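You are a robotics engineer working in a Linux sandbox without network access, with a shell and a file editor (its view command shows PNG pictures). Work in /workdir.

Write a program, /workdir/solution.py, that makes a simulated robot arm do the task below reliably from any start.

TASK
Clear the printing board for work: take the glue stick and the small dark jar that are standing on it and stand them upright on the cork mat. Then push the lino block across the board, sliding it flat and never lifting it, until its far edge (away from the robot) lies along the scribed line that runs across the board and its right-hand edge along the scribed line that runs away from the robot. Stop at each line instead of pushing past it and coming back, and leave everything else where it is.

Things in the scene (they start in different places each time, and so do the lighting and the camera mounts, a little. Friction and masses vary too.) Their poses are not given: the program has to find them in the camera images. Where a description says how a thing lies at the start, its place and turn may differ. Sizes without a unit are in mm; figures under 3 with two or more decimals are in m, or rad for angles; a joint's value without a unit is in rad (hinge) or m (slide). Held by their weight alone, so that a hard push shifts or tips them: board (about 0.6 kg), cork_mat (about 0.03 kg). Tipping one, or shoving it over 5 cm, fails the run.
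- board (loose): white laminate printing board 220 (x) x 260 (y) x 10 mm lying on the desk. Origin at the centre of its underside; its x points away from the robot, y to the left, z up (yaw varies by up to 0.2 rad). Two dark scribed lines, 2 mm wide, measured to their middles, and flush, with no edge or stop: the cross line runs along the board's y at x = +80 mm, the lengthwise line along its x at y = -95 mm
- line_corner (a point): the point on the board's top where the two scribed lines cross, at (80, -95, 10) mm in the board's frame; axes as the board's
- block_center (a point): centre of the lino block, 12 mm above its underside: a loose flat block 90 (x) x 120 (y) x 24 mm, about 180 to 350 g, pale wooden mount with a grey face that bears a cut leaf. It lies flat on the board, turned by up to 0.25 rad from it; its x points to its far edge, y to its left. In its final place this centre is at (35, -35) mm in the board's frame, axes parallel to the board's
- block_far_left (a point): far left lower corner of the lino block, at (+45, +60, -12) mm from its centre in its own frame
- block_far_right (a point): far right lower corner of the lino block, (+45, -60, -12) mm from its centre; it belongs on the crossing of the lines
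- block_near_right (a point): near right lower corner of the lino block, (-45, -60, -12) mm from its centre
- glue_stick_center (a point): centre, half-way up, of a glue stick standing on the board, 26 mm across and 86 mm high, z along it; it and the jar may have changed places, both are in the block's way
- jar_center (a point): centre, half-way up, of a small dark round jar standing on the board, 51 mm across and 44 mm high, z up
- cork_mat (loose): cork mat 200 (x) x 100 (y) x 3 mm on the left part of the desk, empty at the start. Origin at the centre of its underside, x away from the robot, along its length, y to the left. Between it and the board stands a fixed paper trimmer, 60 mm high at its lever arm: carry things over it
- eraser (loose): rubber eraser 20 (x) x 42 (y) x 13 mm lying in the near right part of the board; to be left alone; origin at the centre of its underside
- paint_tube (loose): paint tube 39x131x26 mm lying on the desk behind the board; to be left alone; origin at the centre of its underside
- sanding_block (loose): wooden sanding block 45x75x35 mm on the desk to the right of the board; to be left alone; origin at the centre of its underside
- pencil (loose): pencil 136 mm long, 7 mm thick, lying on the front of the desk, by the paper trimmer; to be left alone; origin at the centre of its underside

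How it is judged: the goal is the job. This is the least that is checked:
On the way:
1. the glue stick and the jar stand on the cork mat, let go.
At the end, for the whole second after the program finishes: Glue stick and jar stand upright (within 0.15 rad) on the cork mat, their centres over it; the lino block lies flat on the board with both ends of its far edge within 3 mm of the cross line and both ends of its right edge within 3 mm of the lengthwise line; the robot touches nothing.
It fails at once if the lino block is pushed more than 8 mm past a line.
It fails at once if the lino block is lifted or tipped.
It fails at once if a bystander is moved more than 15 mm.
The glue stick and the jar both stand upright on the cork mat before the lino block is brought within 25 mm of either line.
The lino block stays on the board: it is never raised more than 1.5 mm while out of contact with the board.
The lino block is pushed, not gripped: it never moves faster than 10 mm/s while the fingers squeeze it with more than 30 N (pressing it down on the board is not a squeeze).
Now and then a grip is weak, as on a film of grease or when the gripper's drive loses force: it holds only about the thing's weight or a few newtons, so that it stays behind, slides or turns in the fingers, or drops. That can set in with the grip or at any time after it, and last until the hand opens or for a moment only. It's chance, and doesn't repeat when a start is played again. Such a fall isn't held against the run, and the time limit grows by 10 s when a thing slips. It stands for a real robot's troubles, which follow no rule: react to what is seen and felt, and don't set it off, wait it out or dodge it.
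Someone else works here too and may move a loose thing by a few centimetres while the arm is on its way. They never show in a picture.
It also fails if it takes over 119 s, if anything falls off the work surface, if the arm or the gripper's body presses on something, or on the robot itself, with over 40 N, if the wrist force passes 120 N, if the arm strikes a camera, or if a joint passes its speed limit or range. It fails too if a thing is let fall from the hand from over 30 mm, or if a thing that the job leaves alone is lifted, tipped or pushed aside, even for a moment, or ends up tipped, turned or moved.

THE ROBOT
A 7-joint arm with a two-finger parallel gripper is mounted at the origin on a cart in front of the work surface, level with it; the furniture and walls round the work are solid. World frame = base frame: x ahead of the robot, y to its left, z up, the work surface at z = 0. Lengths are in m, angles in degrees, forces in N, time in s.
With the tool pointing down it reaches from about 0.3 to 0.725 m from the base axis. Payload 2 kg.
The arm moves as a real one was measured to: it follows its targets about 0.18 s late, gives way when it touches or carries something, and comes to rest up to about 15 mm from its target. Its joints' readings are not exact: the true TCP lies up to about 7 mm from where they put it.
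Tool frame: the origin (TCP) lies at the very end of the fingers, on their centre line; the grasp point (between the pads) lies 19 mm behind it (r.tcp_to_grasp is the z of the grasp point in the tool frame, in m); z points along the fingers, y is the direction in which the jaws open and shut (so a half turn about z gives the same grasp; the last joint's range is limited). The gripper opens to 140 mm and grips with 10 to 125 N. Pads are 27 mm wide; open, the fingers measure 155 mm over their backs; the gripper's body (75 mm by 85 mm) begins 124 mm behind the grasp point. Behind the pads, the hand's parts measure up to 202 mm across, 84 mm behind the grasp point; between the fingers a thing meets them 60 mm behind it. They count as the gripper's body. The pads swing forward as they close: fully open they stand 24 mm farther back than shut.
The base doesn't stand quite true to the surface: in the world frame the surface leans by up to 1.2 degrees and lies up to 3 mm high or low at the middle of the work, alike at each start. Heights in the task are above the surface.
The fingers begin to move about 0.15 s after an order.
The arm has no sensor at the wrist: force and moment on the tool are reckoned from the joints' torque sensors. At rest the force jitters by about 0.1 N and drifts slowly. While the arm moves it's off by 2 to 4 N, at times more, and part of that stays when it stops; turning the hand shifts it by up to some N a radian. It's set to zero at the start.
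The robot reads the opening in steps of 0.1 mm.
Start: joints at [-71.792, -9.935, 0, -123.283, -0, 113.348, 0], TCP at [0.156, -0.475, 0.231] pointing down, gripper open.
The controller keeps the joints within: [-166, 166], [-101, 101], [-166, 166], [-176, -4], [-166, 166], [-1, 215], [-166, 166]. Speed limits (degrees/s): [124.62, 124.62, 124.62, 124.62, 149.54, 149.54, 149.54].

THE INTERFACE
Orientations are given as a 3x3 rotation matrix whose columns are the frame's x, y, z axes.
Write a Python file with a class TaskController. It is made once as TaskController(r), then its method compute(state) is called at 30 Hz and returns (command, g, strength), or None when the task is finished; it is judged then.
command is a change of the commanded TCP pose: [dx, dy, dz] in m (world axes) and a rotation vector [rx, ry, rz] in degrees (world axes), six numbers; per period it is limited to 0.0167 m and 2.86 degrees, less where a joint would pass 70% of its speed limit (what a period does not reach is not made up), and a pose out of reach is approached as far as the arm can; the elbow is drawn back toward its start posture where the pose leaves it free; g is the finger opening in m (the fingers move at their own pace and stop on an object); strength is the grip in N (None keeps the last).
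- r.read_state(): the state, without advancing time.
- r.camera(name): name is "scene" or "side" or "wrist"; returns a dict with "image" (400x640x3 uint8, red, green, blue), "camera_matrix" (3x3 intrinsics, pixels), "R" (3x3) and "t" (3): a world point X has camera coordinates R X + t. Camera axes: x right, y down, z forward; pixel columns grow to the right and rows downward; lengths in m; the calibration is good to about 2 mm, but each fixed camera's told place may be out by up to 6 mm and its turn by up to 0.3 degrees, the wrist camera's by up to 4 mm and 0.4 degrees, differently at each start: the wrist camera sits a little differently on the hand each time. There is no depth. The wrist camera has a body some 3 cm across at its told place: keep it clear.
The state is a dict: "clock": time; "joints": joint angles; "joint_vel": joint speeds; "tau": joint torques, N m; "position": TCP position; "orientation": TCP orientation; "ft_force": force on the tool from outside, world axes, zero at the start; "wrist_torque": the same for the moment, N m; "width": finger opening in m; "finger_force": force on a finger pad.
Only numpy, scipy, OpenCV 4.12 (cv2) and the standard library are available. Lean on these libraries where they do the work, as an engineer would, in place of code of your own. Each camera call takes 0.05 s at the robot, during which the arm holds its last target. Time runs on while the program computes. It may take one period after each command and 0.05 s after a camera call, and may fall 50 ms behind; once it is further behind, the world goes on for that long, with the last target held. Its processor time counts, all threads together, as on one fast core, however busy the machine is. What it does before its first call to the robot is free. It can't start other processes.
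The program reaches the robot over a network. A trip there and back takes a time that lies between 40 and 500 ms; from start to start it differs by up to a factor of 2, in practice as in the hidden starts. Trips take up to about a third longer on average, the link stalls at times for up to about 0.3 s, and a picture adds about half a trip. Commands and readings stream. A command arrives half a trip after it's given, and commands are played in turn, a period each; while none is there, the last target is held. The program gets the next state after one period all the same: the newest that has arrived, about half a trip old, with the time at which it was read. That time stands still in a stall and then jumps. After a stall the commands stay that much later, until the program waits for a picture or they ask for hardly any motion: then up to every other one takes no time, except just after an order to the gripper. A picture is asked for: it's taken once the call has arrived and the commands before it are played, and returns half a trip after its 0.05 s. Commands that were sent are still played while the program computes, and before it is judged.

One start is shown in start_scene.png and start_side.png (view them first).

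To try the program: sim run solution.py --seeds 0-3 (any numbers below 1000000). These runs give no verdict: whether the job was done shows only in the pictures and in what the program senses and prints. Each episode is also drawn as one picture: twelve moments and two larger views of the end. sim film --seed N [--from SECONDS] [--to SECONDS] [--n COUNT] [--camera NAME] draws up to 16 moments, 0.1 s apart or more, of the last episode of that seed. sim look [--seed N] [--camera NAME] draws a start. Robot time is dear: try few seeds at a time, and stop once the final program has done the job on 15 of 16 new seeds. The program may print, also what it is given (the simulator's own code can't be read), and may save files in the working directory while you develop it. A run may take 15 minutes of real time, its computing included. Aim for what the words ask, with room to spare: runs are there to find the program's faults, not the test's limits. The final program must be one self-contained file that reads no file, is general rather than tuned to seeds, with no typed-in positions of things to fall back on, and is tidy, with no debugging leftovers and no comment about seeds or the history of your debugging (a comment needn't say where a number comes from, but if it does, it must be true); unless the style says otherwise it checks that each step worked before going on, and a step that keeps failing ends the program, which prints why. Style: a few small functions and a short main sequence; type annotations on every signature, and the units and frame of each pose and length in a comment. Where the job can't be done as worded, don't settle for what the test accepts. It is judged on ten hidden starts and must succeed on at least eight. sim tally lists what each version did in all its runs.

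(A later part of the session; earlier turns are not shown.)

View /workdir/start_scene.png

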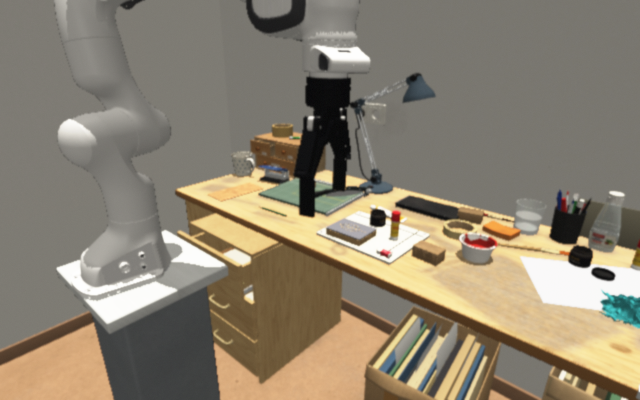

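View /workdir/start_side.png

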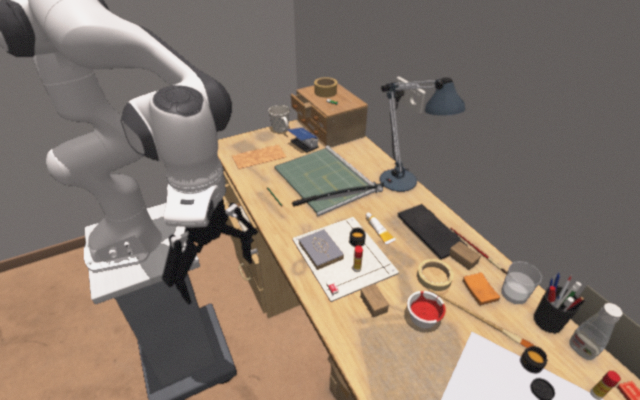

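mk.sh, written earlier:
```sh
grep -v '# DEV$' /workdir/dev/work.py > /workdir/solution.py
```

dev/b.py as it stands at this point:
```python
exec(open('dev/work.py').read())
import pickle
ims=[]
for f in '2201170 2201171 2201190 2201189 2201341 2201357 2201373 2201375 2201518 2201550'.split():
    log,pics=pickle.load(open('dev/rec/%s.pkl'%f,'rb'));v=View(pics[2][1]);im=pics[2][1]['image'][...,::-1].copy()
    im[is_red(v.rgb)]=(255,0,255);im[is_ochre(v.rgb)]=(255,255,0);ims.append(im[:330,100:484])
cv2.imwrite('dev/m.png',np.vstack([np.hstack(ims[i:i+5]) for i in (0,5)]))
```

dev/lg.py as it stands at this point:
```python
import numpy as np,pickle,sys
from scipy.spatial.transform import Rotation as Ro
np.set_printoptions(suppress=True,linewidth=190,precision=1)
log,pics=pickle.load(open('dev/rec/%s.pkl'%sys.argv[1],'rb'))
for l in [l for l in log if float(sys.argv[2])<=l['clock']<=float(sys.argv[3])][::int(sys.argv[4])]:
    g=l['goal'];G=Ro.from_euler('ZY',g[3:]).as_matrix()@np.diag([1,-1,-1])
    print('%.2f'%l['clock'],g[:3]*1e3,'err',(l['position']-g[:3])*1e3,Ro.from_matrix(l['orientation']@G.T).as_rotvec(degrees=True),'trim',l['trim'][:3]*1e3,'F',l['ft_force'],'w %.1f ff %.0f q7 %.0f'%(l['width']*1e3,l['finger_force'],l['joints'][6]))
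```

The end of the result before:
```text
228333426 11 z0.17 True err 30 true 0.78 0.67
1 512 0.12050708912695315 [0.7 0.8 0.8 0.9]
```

```bash
cd /workdir && python3 - <<'E'
exec(open('dev/work.py').read())
import pickle
ims=[]
for f,i in(('228333426',11),('236619434',12),('228458123',14)):
    log,pics=pickle.load(open('dev/rec/%s.pkl'%f,'rb'))
    v=View(pics[i][1])
    h=(v.rgb.max(axis=2) < 35) | is_red(v.rgb)
    c=cv2.dilate(cv2.morphologyEx(h.astype(np.uint8), cv2.MORPH_OPEN, np.ones((5, 5))),np.ones((11, 11)))
    g=np.clip((greenness(v.rgb)+0.6)*350,0,255).astype(np.uint8);g=cv2.cvtColor(g,cv2.COLOR_GRAY2BGR);g[c>0,0]=255
    ims.append(np.vstack([pics[i][1]['image'][...,::-1],g]))
cv2.imwrite('dev/m.png',np.hstack(ims))
E
```

View /workdir/dev/m.png

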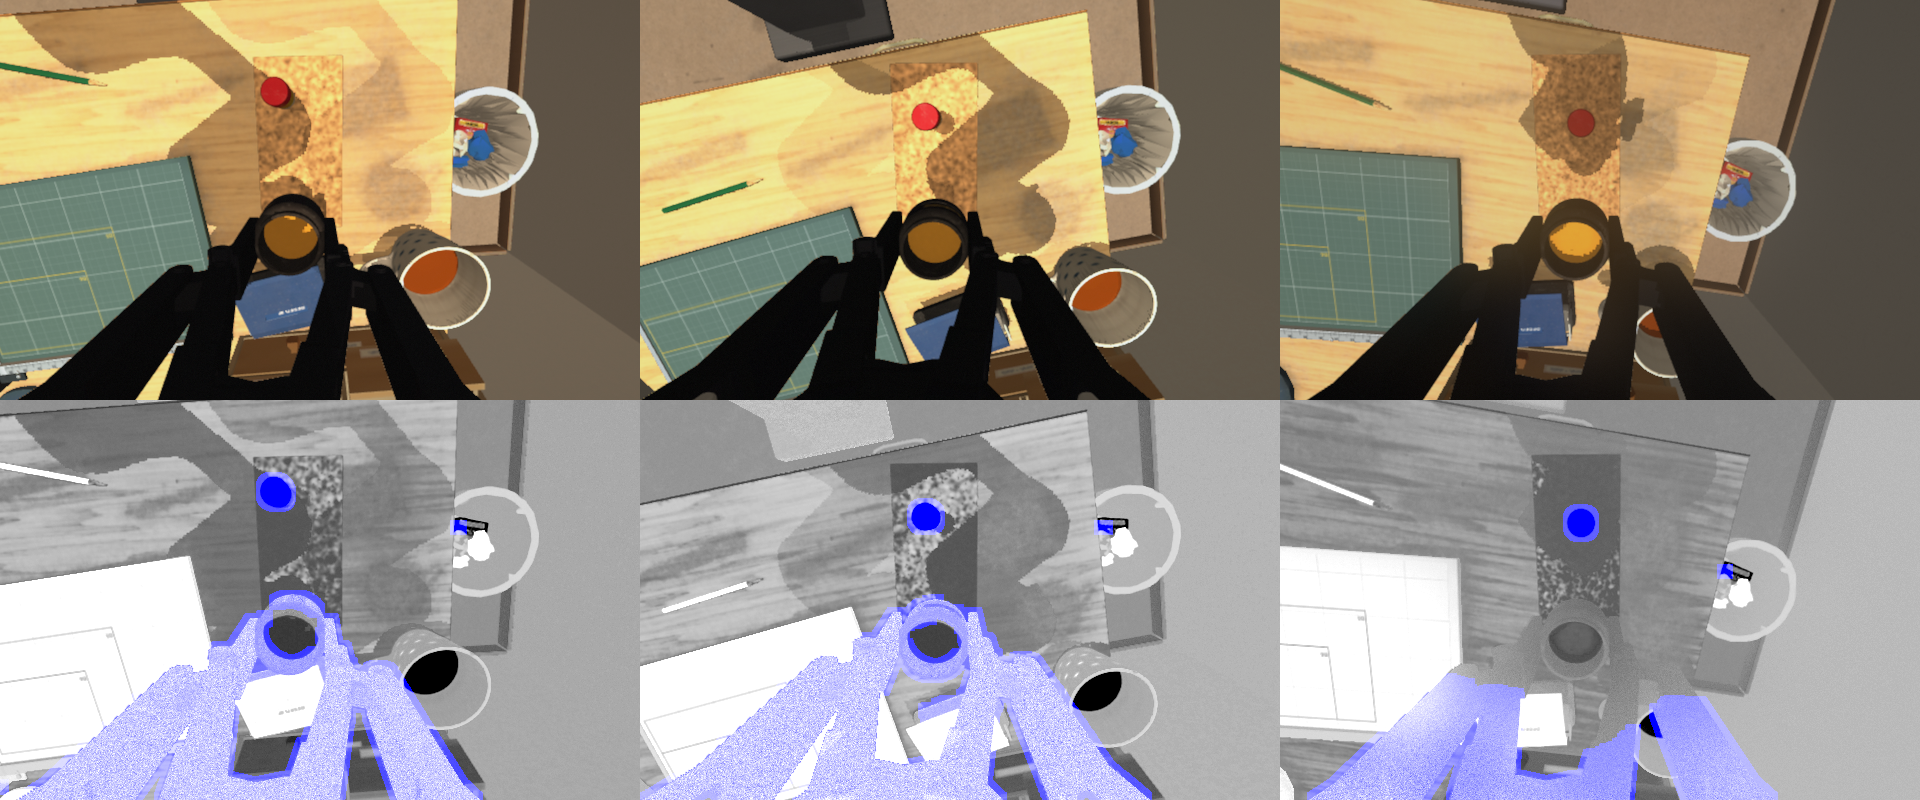

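```bash
cd /workdir && python3 - <<'E'
s=open('dev/work.py').read()
s=s.replace('''    hand_or_load = (view.rgb.max(axis=2) < 35) | is_red(view.rgb)
    cover = cv2.dilate(cv2.morphologyEx(hand_or_load.astype(np.uint8), cv2.MORPH_OPEN, np.ones((5, 5))),
                       np.ones((11, 11)))
''','''    black_or_red = ((view.rgb.max(axis=2) < 35) | is_red(view.rgb)).astype(np.uint8)  # fingers and items
    cover = cv2.dilate(cv2.morphologyEx(black_or_red, cv2.MORPH_OPEN, np.ones((5, 5))), np.ones((11, 11)))
''')
open('dev/work.py','w').write(s)
E
bash dev/mk.sh; grep -n -i -e dev -e seed -e 'print(' solution.py; awk 'length>112{print FILENAME":"NR": "length}' solution.py; wc -l solution.py; python3 -m pyflakes solution.py 2>&1|head
python3 - <<'E'
import ast,re
src=open('/workdir/solution.py').read();t=ast.parse(src)
for n in ast.walk(t):
    if isinstance(n,ast.FunctionDef):
        if n.returns is None or any(a.annotation is None and a.arg!='self' for a in n.args.args): print('unannotated',n.name)
        if len(re.findall(r'\b'+n.name+r'\b',src))<2: print('unused',n.name)
for n in t.body:
    if isinstance(n,ast.Assign):
        for x in ast.walk(n.targets[0]):
            if isinstance(x,ast.Name) and len(re.findall(r'\b'+x.id+r'\b',src))<2: print('unused',x.id)
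E
sim run solution.py --seeds 20-23
```

```text
700:    print(f"The grip on the {item.name} is poor: letting go to try again.")
742:        print(f"The {item.name} has dropped from the hand.")
913:    print(f"Done. The far edge is seen {far} mm past its line, the right edge {right} mm.")
930:            print(f"Stopped: {failure}.")
solution.py:473: 113
931 solution.py
unused compute
seed 20: ran (81.82 s, 0.72 s of it while the program computed)
  peaks (forces smoothed over 0.04 s; joint_speed as a share of its limit): {'wrist_N': 5.4, 'joint_speed': 0.5}; upsets: ['cork_mat was moved 26 mm at 15.0 s']
  printed:
    Done. The far edge is seen [0.4 0.5] mm past its line, the right edge [-0.2 -0.3] mm.
seed 21: ran (76.98 s, 0.57 s of it while the program computed)
  peaks (forces smoothed over 0.04 s; joint_speed as a share of its limit): {'wrist_N': 5.78, 'joint_speed': 0.56}
  printed:
    Done. The far edge is seen [0.4 0.5] mm past its line, the right edge [0.2 0.1] mm.
seed 22: ran (81.95 s, 0.63 s of it while the program computed)
  peaks (forces smoothed over 0.04 s; joint_speed as a share of its limit): {'wrist_N': 6.54, 'joint_speed': 0.5}
  printed:
    Done. The far edge is seen [0.4 0.5] mm past its line, the right edge [-0.2 -0.3] mm.
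seed 23: ran (80.6 s, 0.49 s of it while the program computed)
  peaks (forces smoothed over 0.04 s; joint_speed as a share of its limit): {'wrist_N': 6.12, 'joint_speed': 0.53}; upsets: ['cork_mat was moved 27 mm at 14.7 s']
  printed:
    Done. The far edge is seen [0.3 0.5] mm past its line, the right edge [-0.2 -0.3] mm.
seed 20 drawn, picture: /workdir/pics/film_36_20.png
seed 21 drawn, picture: /workdir/pics/film_36_21.png
seed 22 drawn, picture: /workdir/pics/film_36_22.png
seed 23 drawn, picture: /workdir/pics/film_36_23.png
4 run
```

View /workdir/pics/film_36_20.png

View /workdir/pics/film_36_23.png

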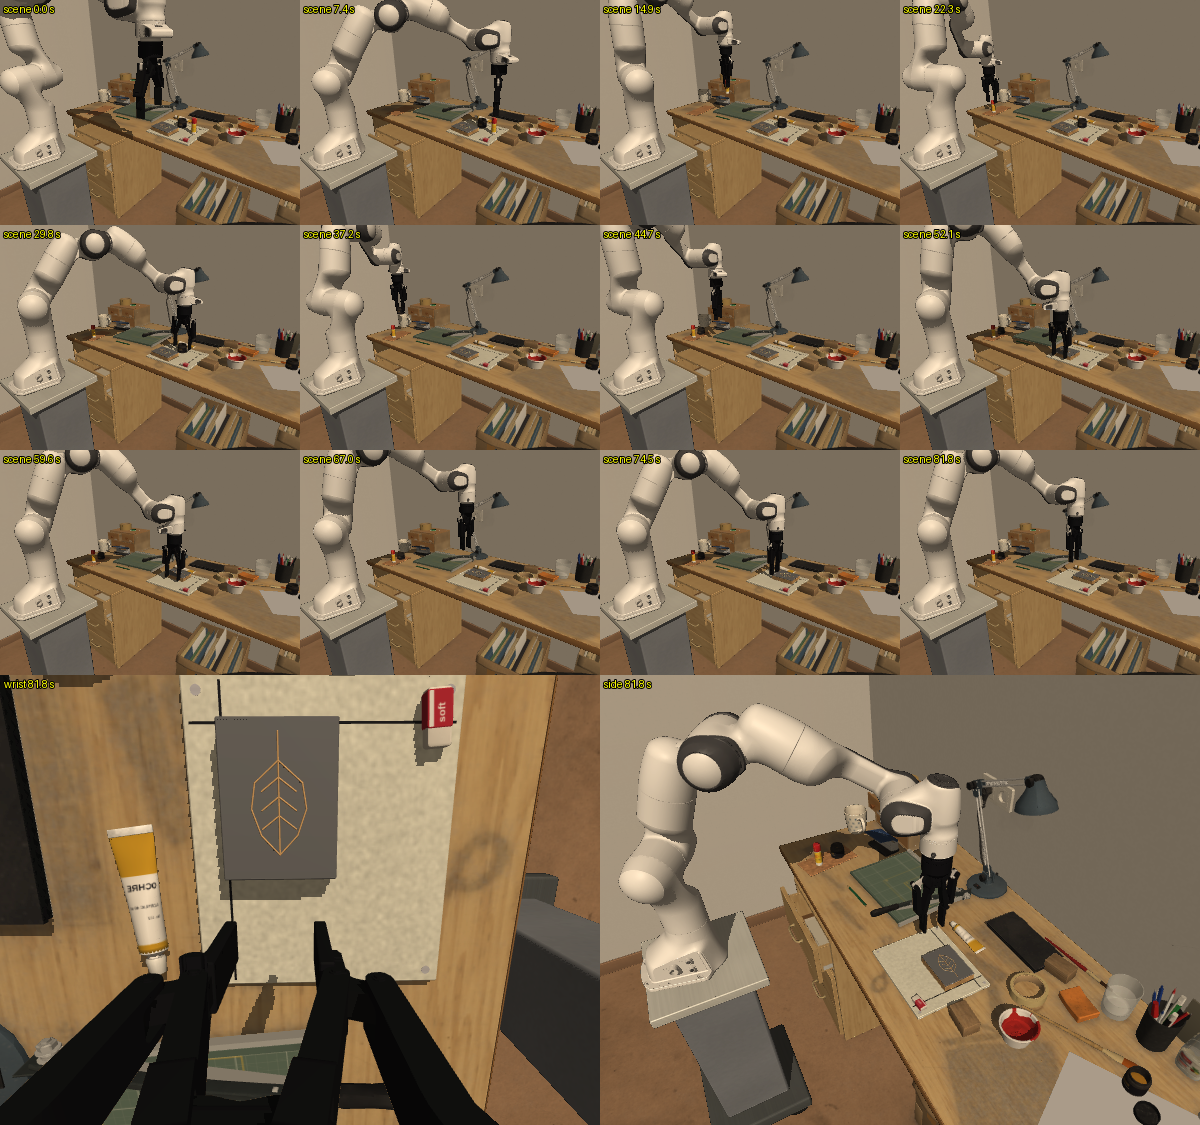

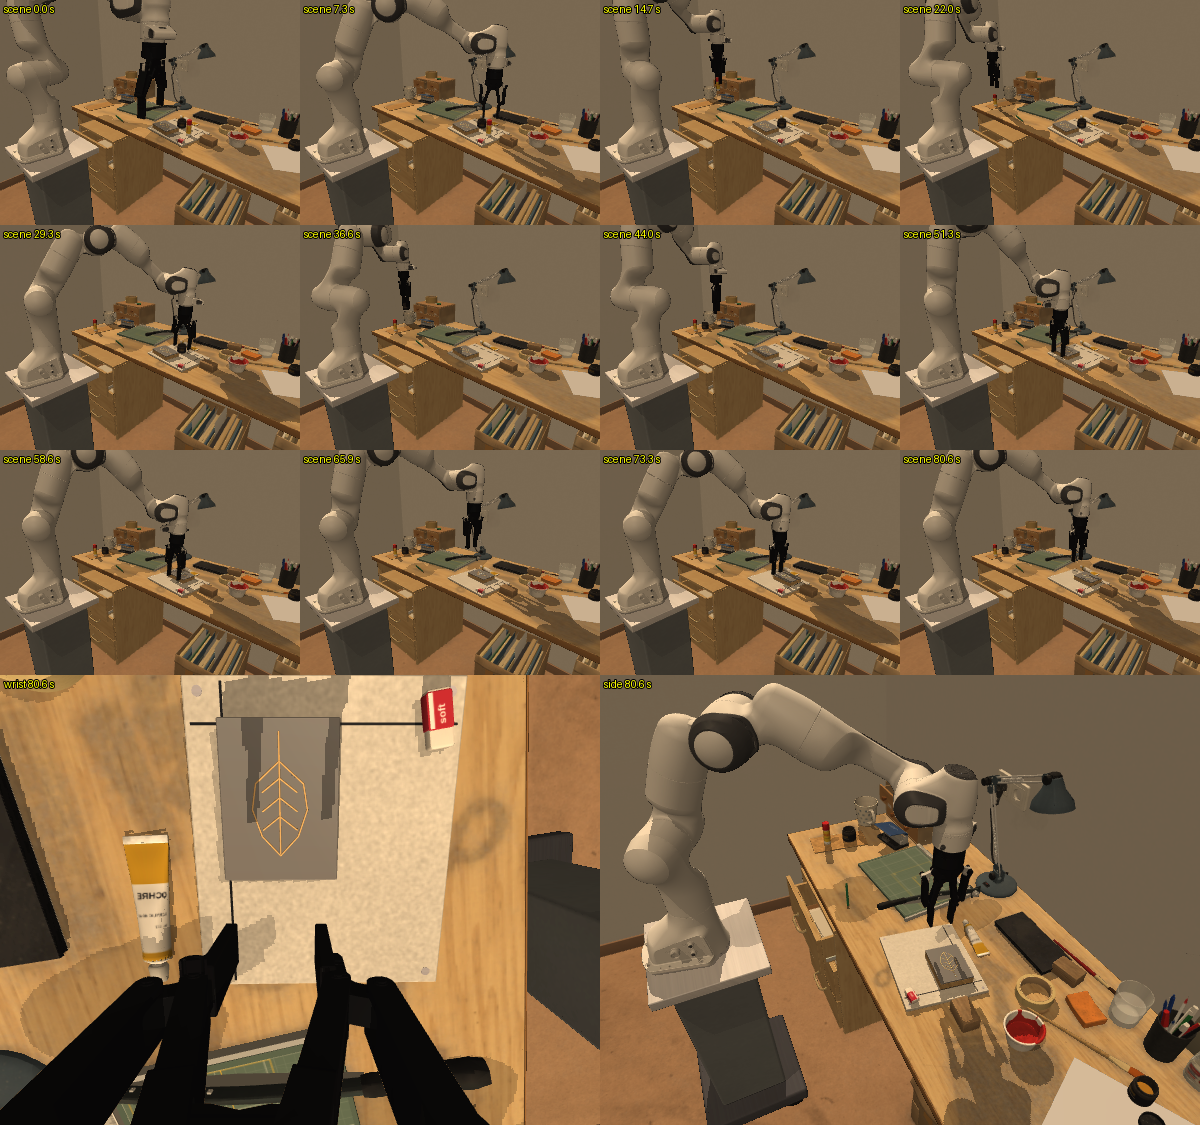

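```bash
cd /workdir && sim run solution.py --seeds 24-29 | sed 's/(forces smoothed.*limit)//'
```

```text
seed 24: ran (79.83 s, 0.62 s of it while the program computed)
  peaks : {'wrist_N': 5.99, 'joint_speed': 0.5}; upsets: ['cork_mat was moved 35 mm at 14.6 s']
  printed:
    Done. The far edge is seen [0.8 0.6] mm past its line, the right edge [-0.3 -0.2] mm.
seed 25: ran (77.39 s, 0.74 s of it while the program computed)
  peaks : {'wrist_N': 6.29, 'joint_speed': 0.5}
  printed:
    Done. The far edge is seen [0.4 0.3] mm past its line, the right edge [-0.6 -0.5] mm.
seed 26: ran (79.98 s, 0.47 s of it while the program computed)
  peaks : {'wrist_N': 5.95, 'joint_speed': 0.5}
  printed:
    Done. The far edge is seen [0.2 0.3] mm past its line, the right edge [-0.1 -0.1] mm.
seed 27: ran (81.49 s, 0.73 s of it while the program computed)
  peaks : {'wrist_N': 5.67, 'joint_speed': 0.54}; upsets: ['cork_mat was moved 32 mm at 14.7 s']
  printed:
    Done. The far edge is seen [0.2 0.5] mm past its line, the right edge [0.2 0. ] mm.
seed 28: ran (77.13 s, 0.63 s of it while the program computed)
  peaks : {'wrist_N': 6.42, 'joint_speed': 0.5}
  printed:
    Done. The far edge is seen [0.1 0.3] mm past its line, the right edge [-0.1 -0.2] mm.
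seed 29: ran (85.2 s, 0.5 s of it while the program computed)
  peaks : {'wrist_N': 9.45, 'joint_speed': 0.5}
  printed:
    The grip on the jar is poor: letting go to try again.
    Done. The far edge is seen [0.3 0.3] mm past its line, the right edge [-0.1 -0.1] mm.
seed 24 drawn, picture: /workdir/pics/film_42_24.png
seed 25 drawn, picture: /workdir/pics/film_42_25.png
seed 26 drawn, picture: /workdir/pics/film_42_26.png
seed 27 drawn, picture: /workdir/pics/film_42_27.png
seed 28 drawn, picture: /workdir/pics/film_42_28.png
seed 29 drawn, picture: /workdir/pics/film_42_29.png
6 run
```

```bash
cd /workdir && sim run solution.py --seeds 30-35 | sed 's/(forces smoothed.*limit)//'
```

```text
seed 30: ran (82.52 s, 0.53 s of it while the program computed)
  peaks : {'wrist_N': 7.39, 'joint_speed': 0.5}
  printed:
    Done. The far edge is seen [0.5 0.6] mm past its line, the right edge [-0.1 -0.2] mm.
seed 31: ran (77.48 s, 0.66 s of it while the program computed)
  peaks : {'wrist_N': 5.21, 'joint_speed': 0.49}; upsets: ['cork_mat was moved 18 mm at 14.2 s']
  printed:
    Done. The far edge is seen [0.2 0.3] mm past its line, the right edge [-0.3 -0.3] mm.
seed 32: ran (79.14 s, 0.64 s of it while the program computed)
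  peaks : {'wrist_N': 6.57, 'joint_speed': 0.53}
  printed:
    Done. The far edge is seen [0.1 0.4] mm past its line, the right edge [-0.2 -0.4] mm.
seed 33: ran (80.94 s, 0.69 s of it while the program computed)
  peaks : {'wrist_N': 5.86, 'joint_speed': 0.55}; upsets: ['cork_mat was moved 18 mm at 14.4 s']
  printed:
    Done. The far edge is seen [0.3 0.3] mm past its line, the right edge [-0.2 -0.2] mm.
seed 34: ran (80.68 s, 0.57 s of it while the program computed)
  peaks : {'wrist_N': 7.34, 'joint_speed': 0.5}
  printed:
    Done. The far edge is seen [0.1 0.3] mm past its line, the right edge [-0.2 -0.3] mm.
seed 35: ran (78.06 s, 0.72 s of it while the program computed)
  peaks : {'wrist_N': 6.69, 'joint_speed': 0.5}; upsets: ['cork_mat was moved 22 mm at 13.2 s']
  printed:
    Done. The far edge is seen [0.7 0.8] mm past its line, the right edge [-0.2 -0.3] mm.
seed 30 drawn, picture: /workdir/pics/film_48_30.png
seed 31 drawn, picture: /workdir/pics/film_48_31.png
seed 32 drawn, picture: /workdir/pics/film_48_32.png
seed 33 drawn, picture: /workdir/pics/film_48_33.png
seed 34 drawn, picture: /workdir/pics/film_48_34.png
seed 35 drawn, picture: /workdir/pics/film_48_35.png
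6 run
```

```bash
cd /workdir && python3 - <<'E'
import cv2,glob,numpy as np
T=[]
for s in range(20,36):
    im=cv2.imread(glob.glob('pics/film_*_%d.png'%s)[-1])
    w=im[675:1000,130:490];m=cv2.resize(im[770:915,760:920],(360,325),interpolation=cv2.INTER_CUBIC)
    t=np.hstack([w,m]);cv2.putText(t,str(s),(5,30),0,1,(255,255,255),2);T.append(t)
for k in(0,1): cv2.imwrite('dev/end%d.png'%k,np.vstack([np.hstack(T[8*k+i:8*k+i+2]) for i in range(0,8,2)]))
E
sim tally | tail -3
```

View /workdir/dev/end0.png

View /workdir/dev/end1.png

```text
version 10, dev/run.py: 4 runs, on seeds 12-15; peak wrist force 40 N, highest fall 114 mm, largest shift of a thing to be left alone 0 mm
version 11, dev/run.py: 1 runs, on seeds 5; peak wrist force 6 N, highest fall 0 mm, largest shift of a thing to be left alone 0 mm
version 12, solution.py as it stands: 16 runs, on seeds 20-35; peak wrist force 9 N, highest fall 1 mm, largest shift of a thing to be left alone 0 mm
```

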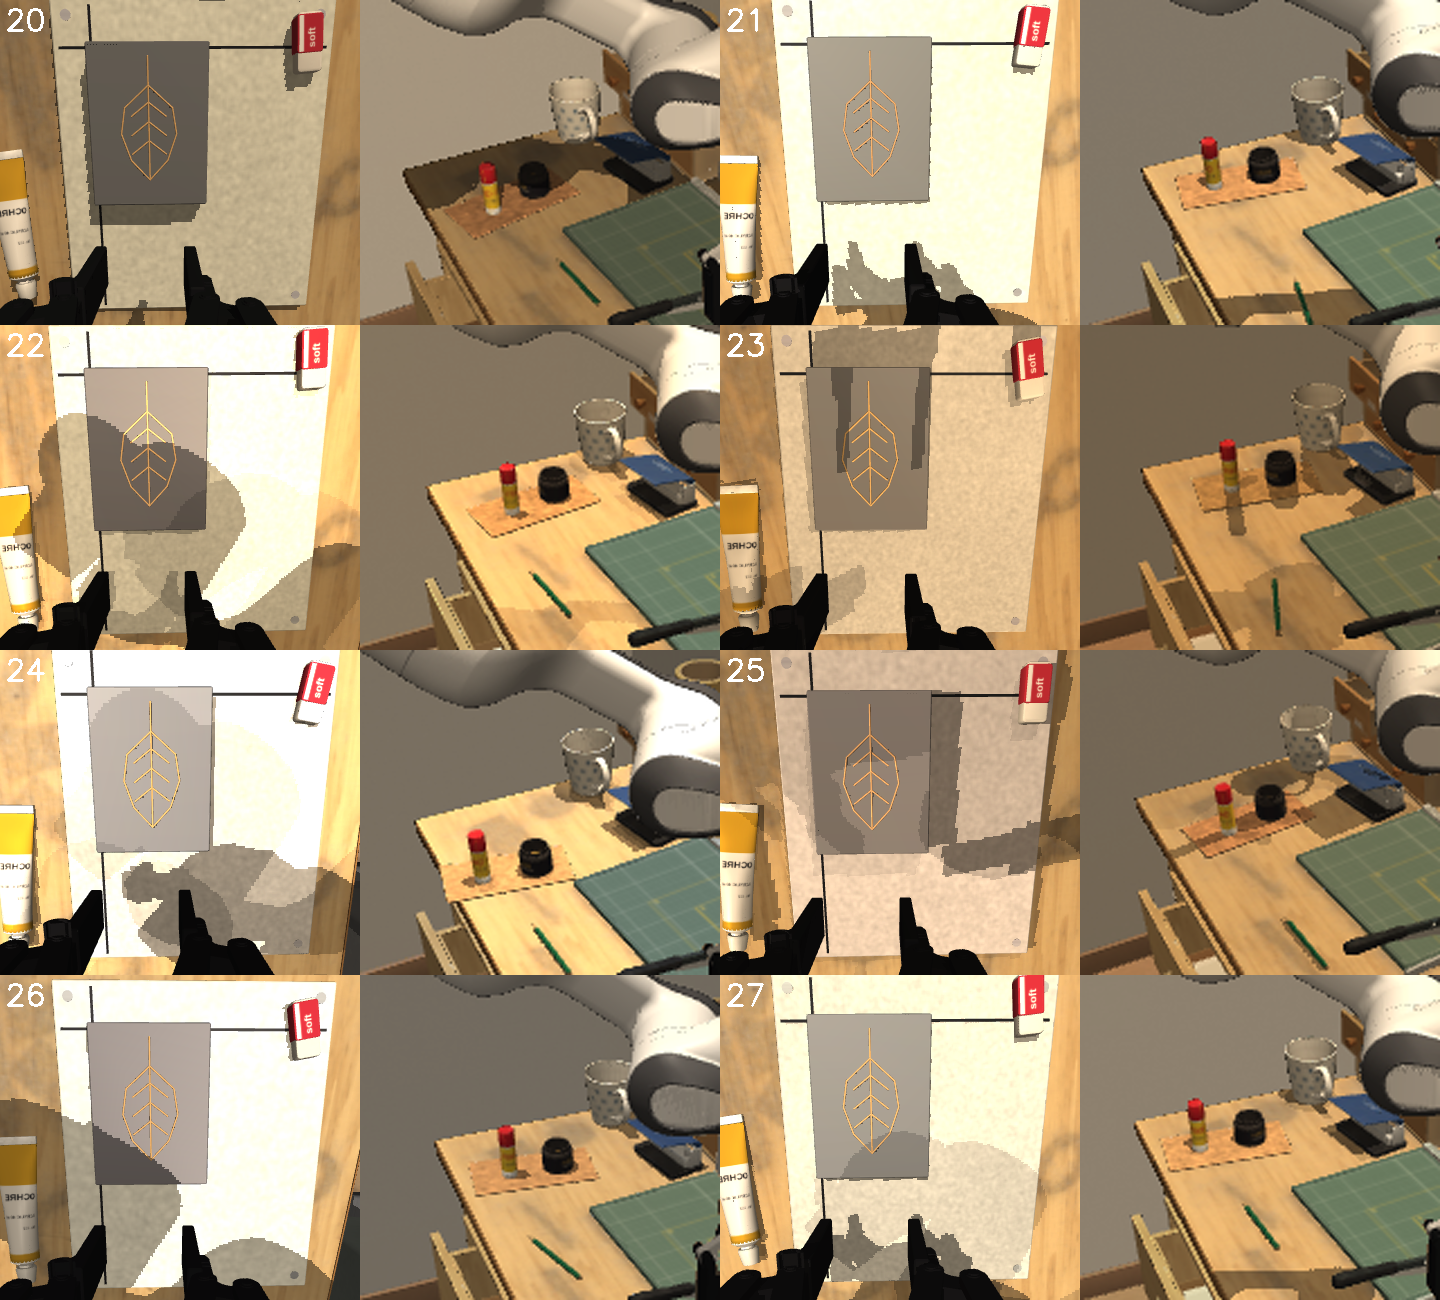

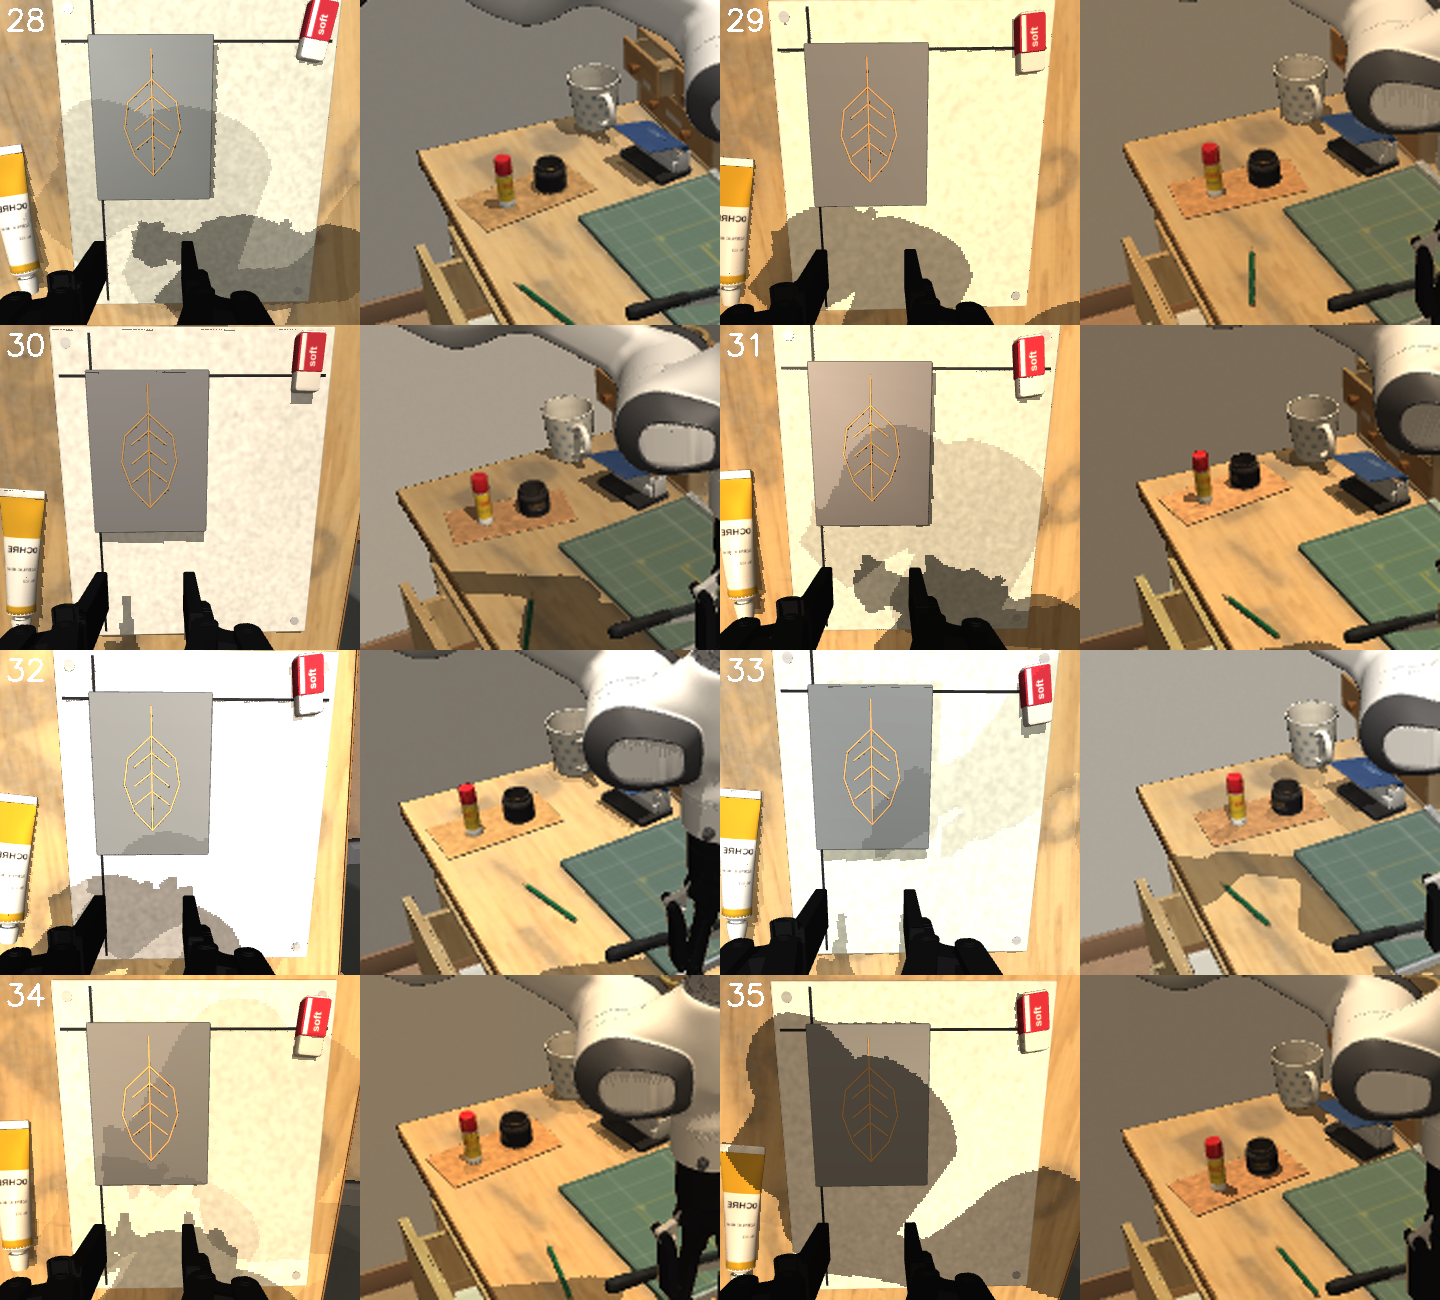

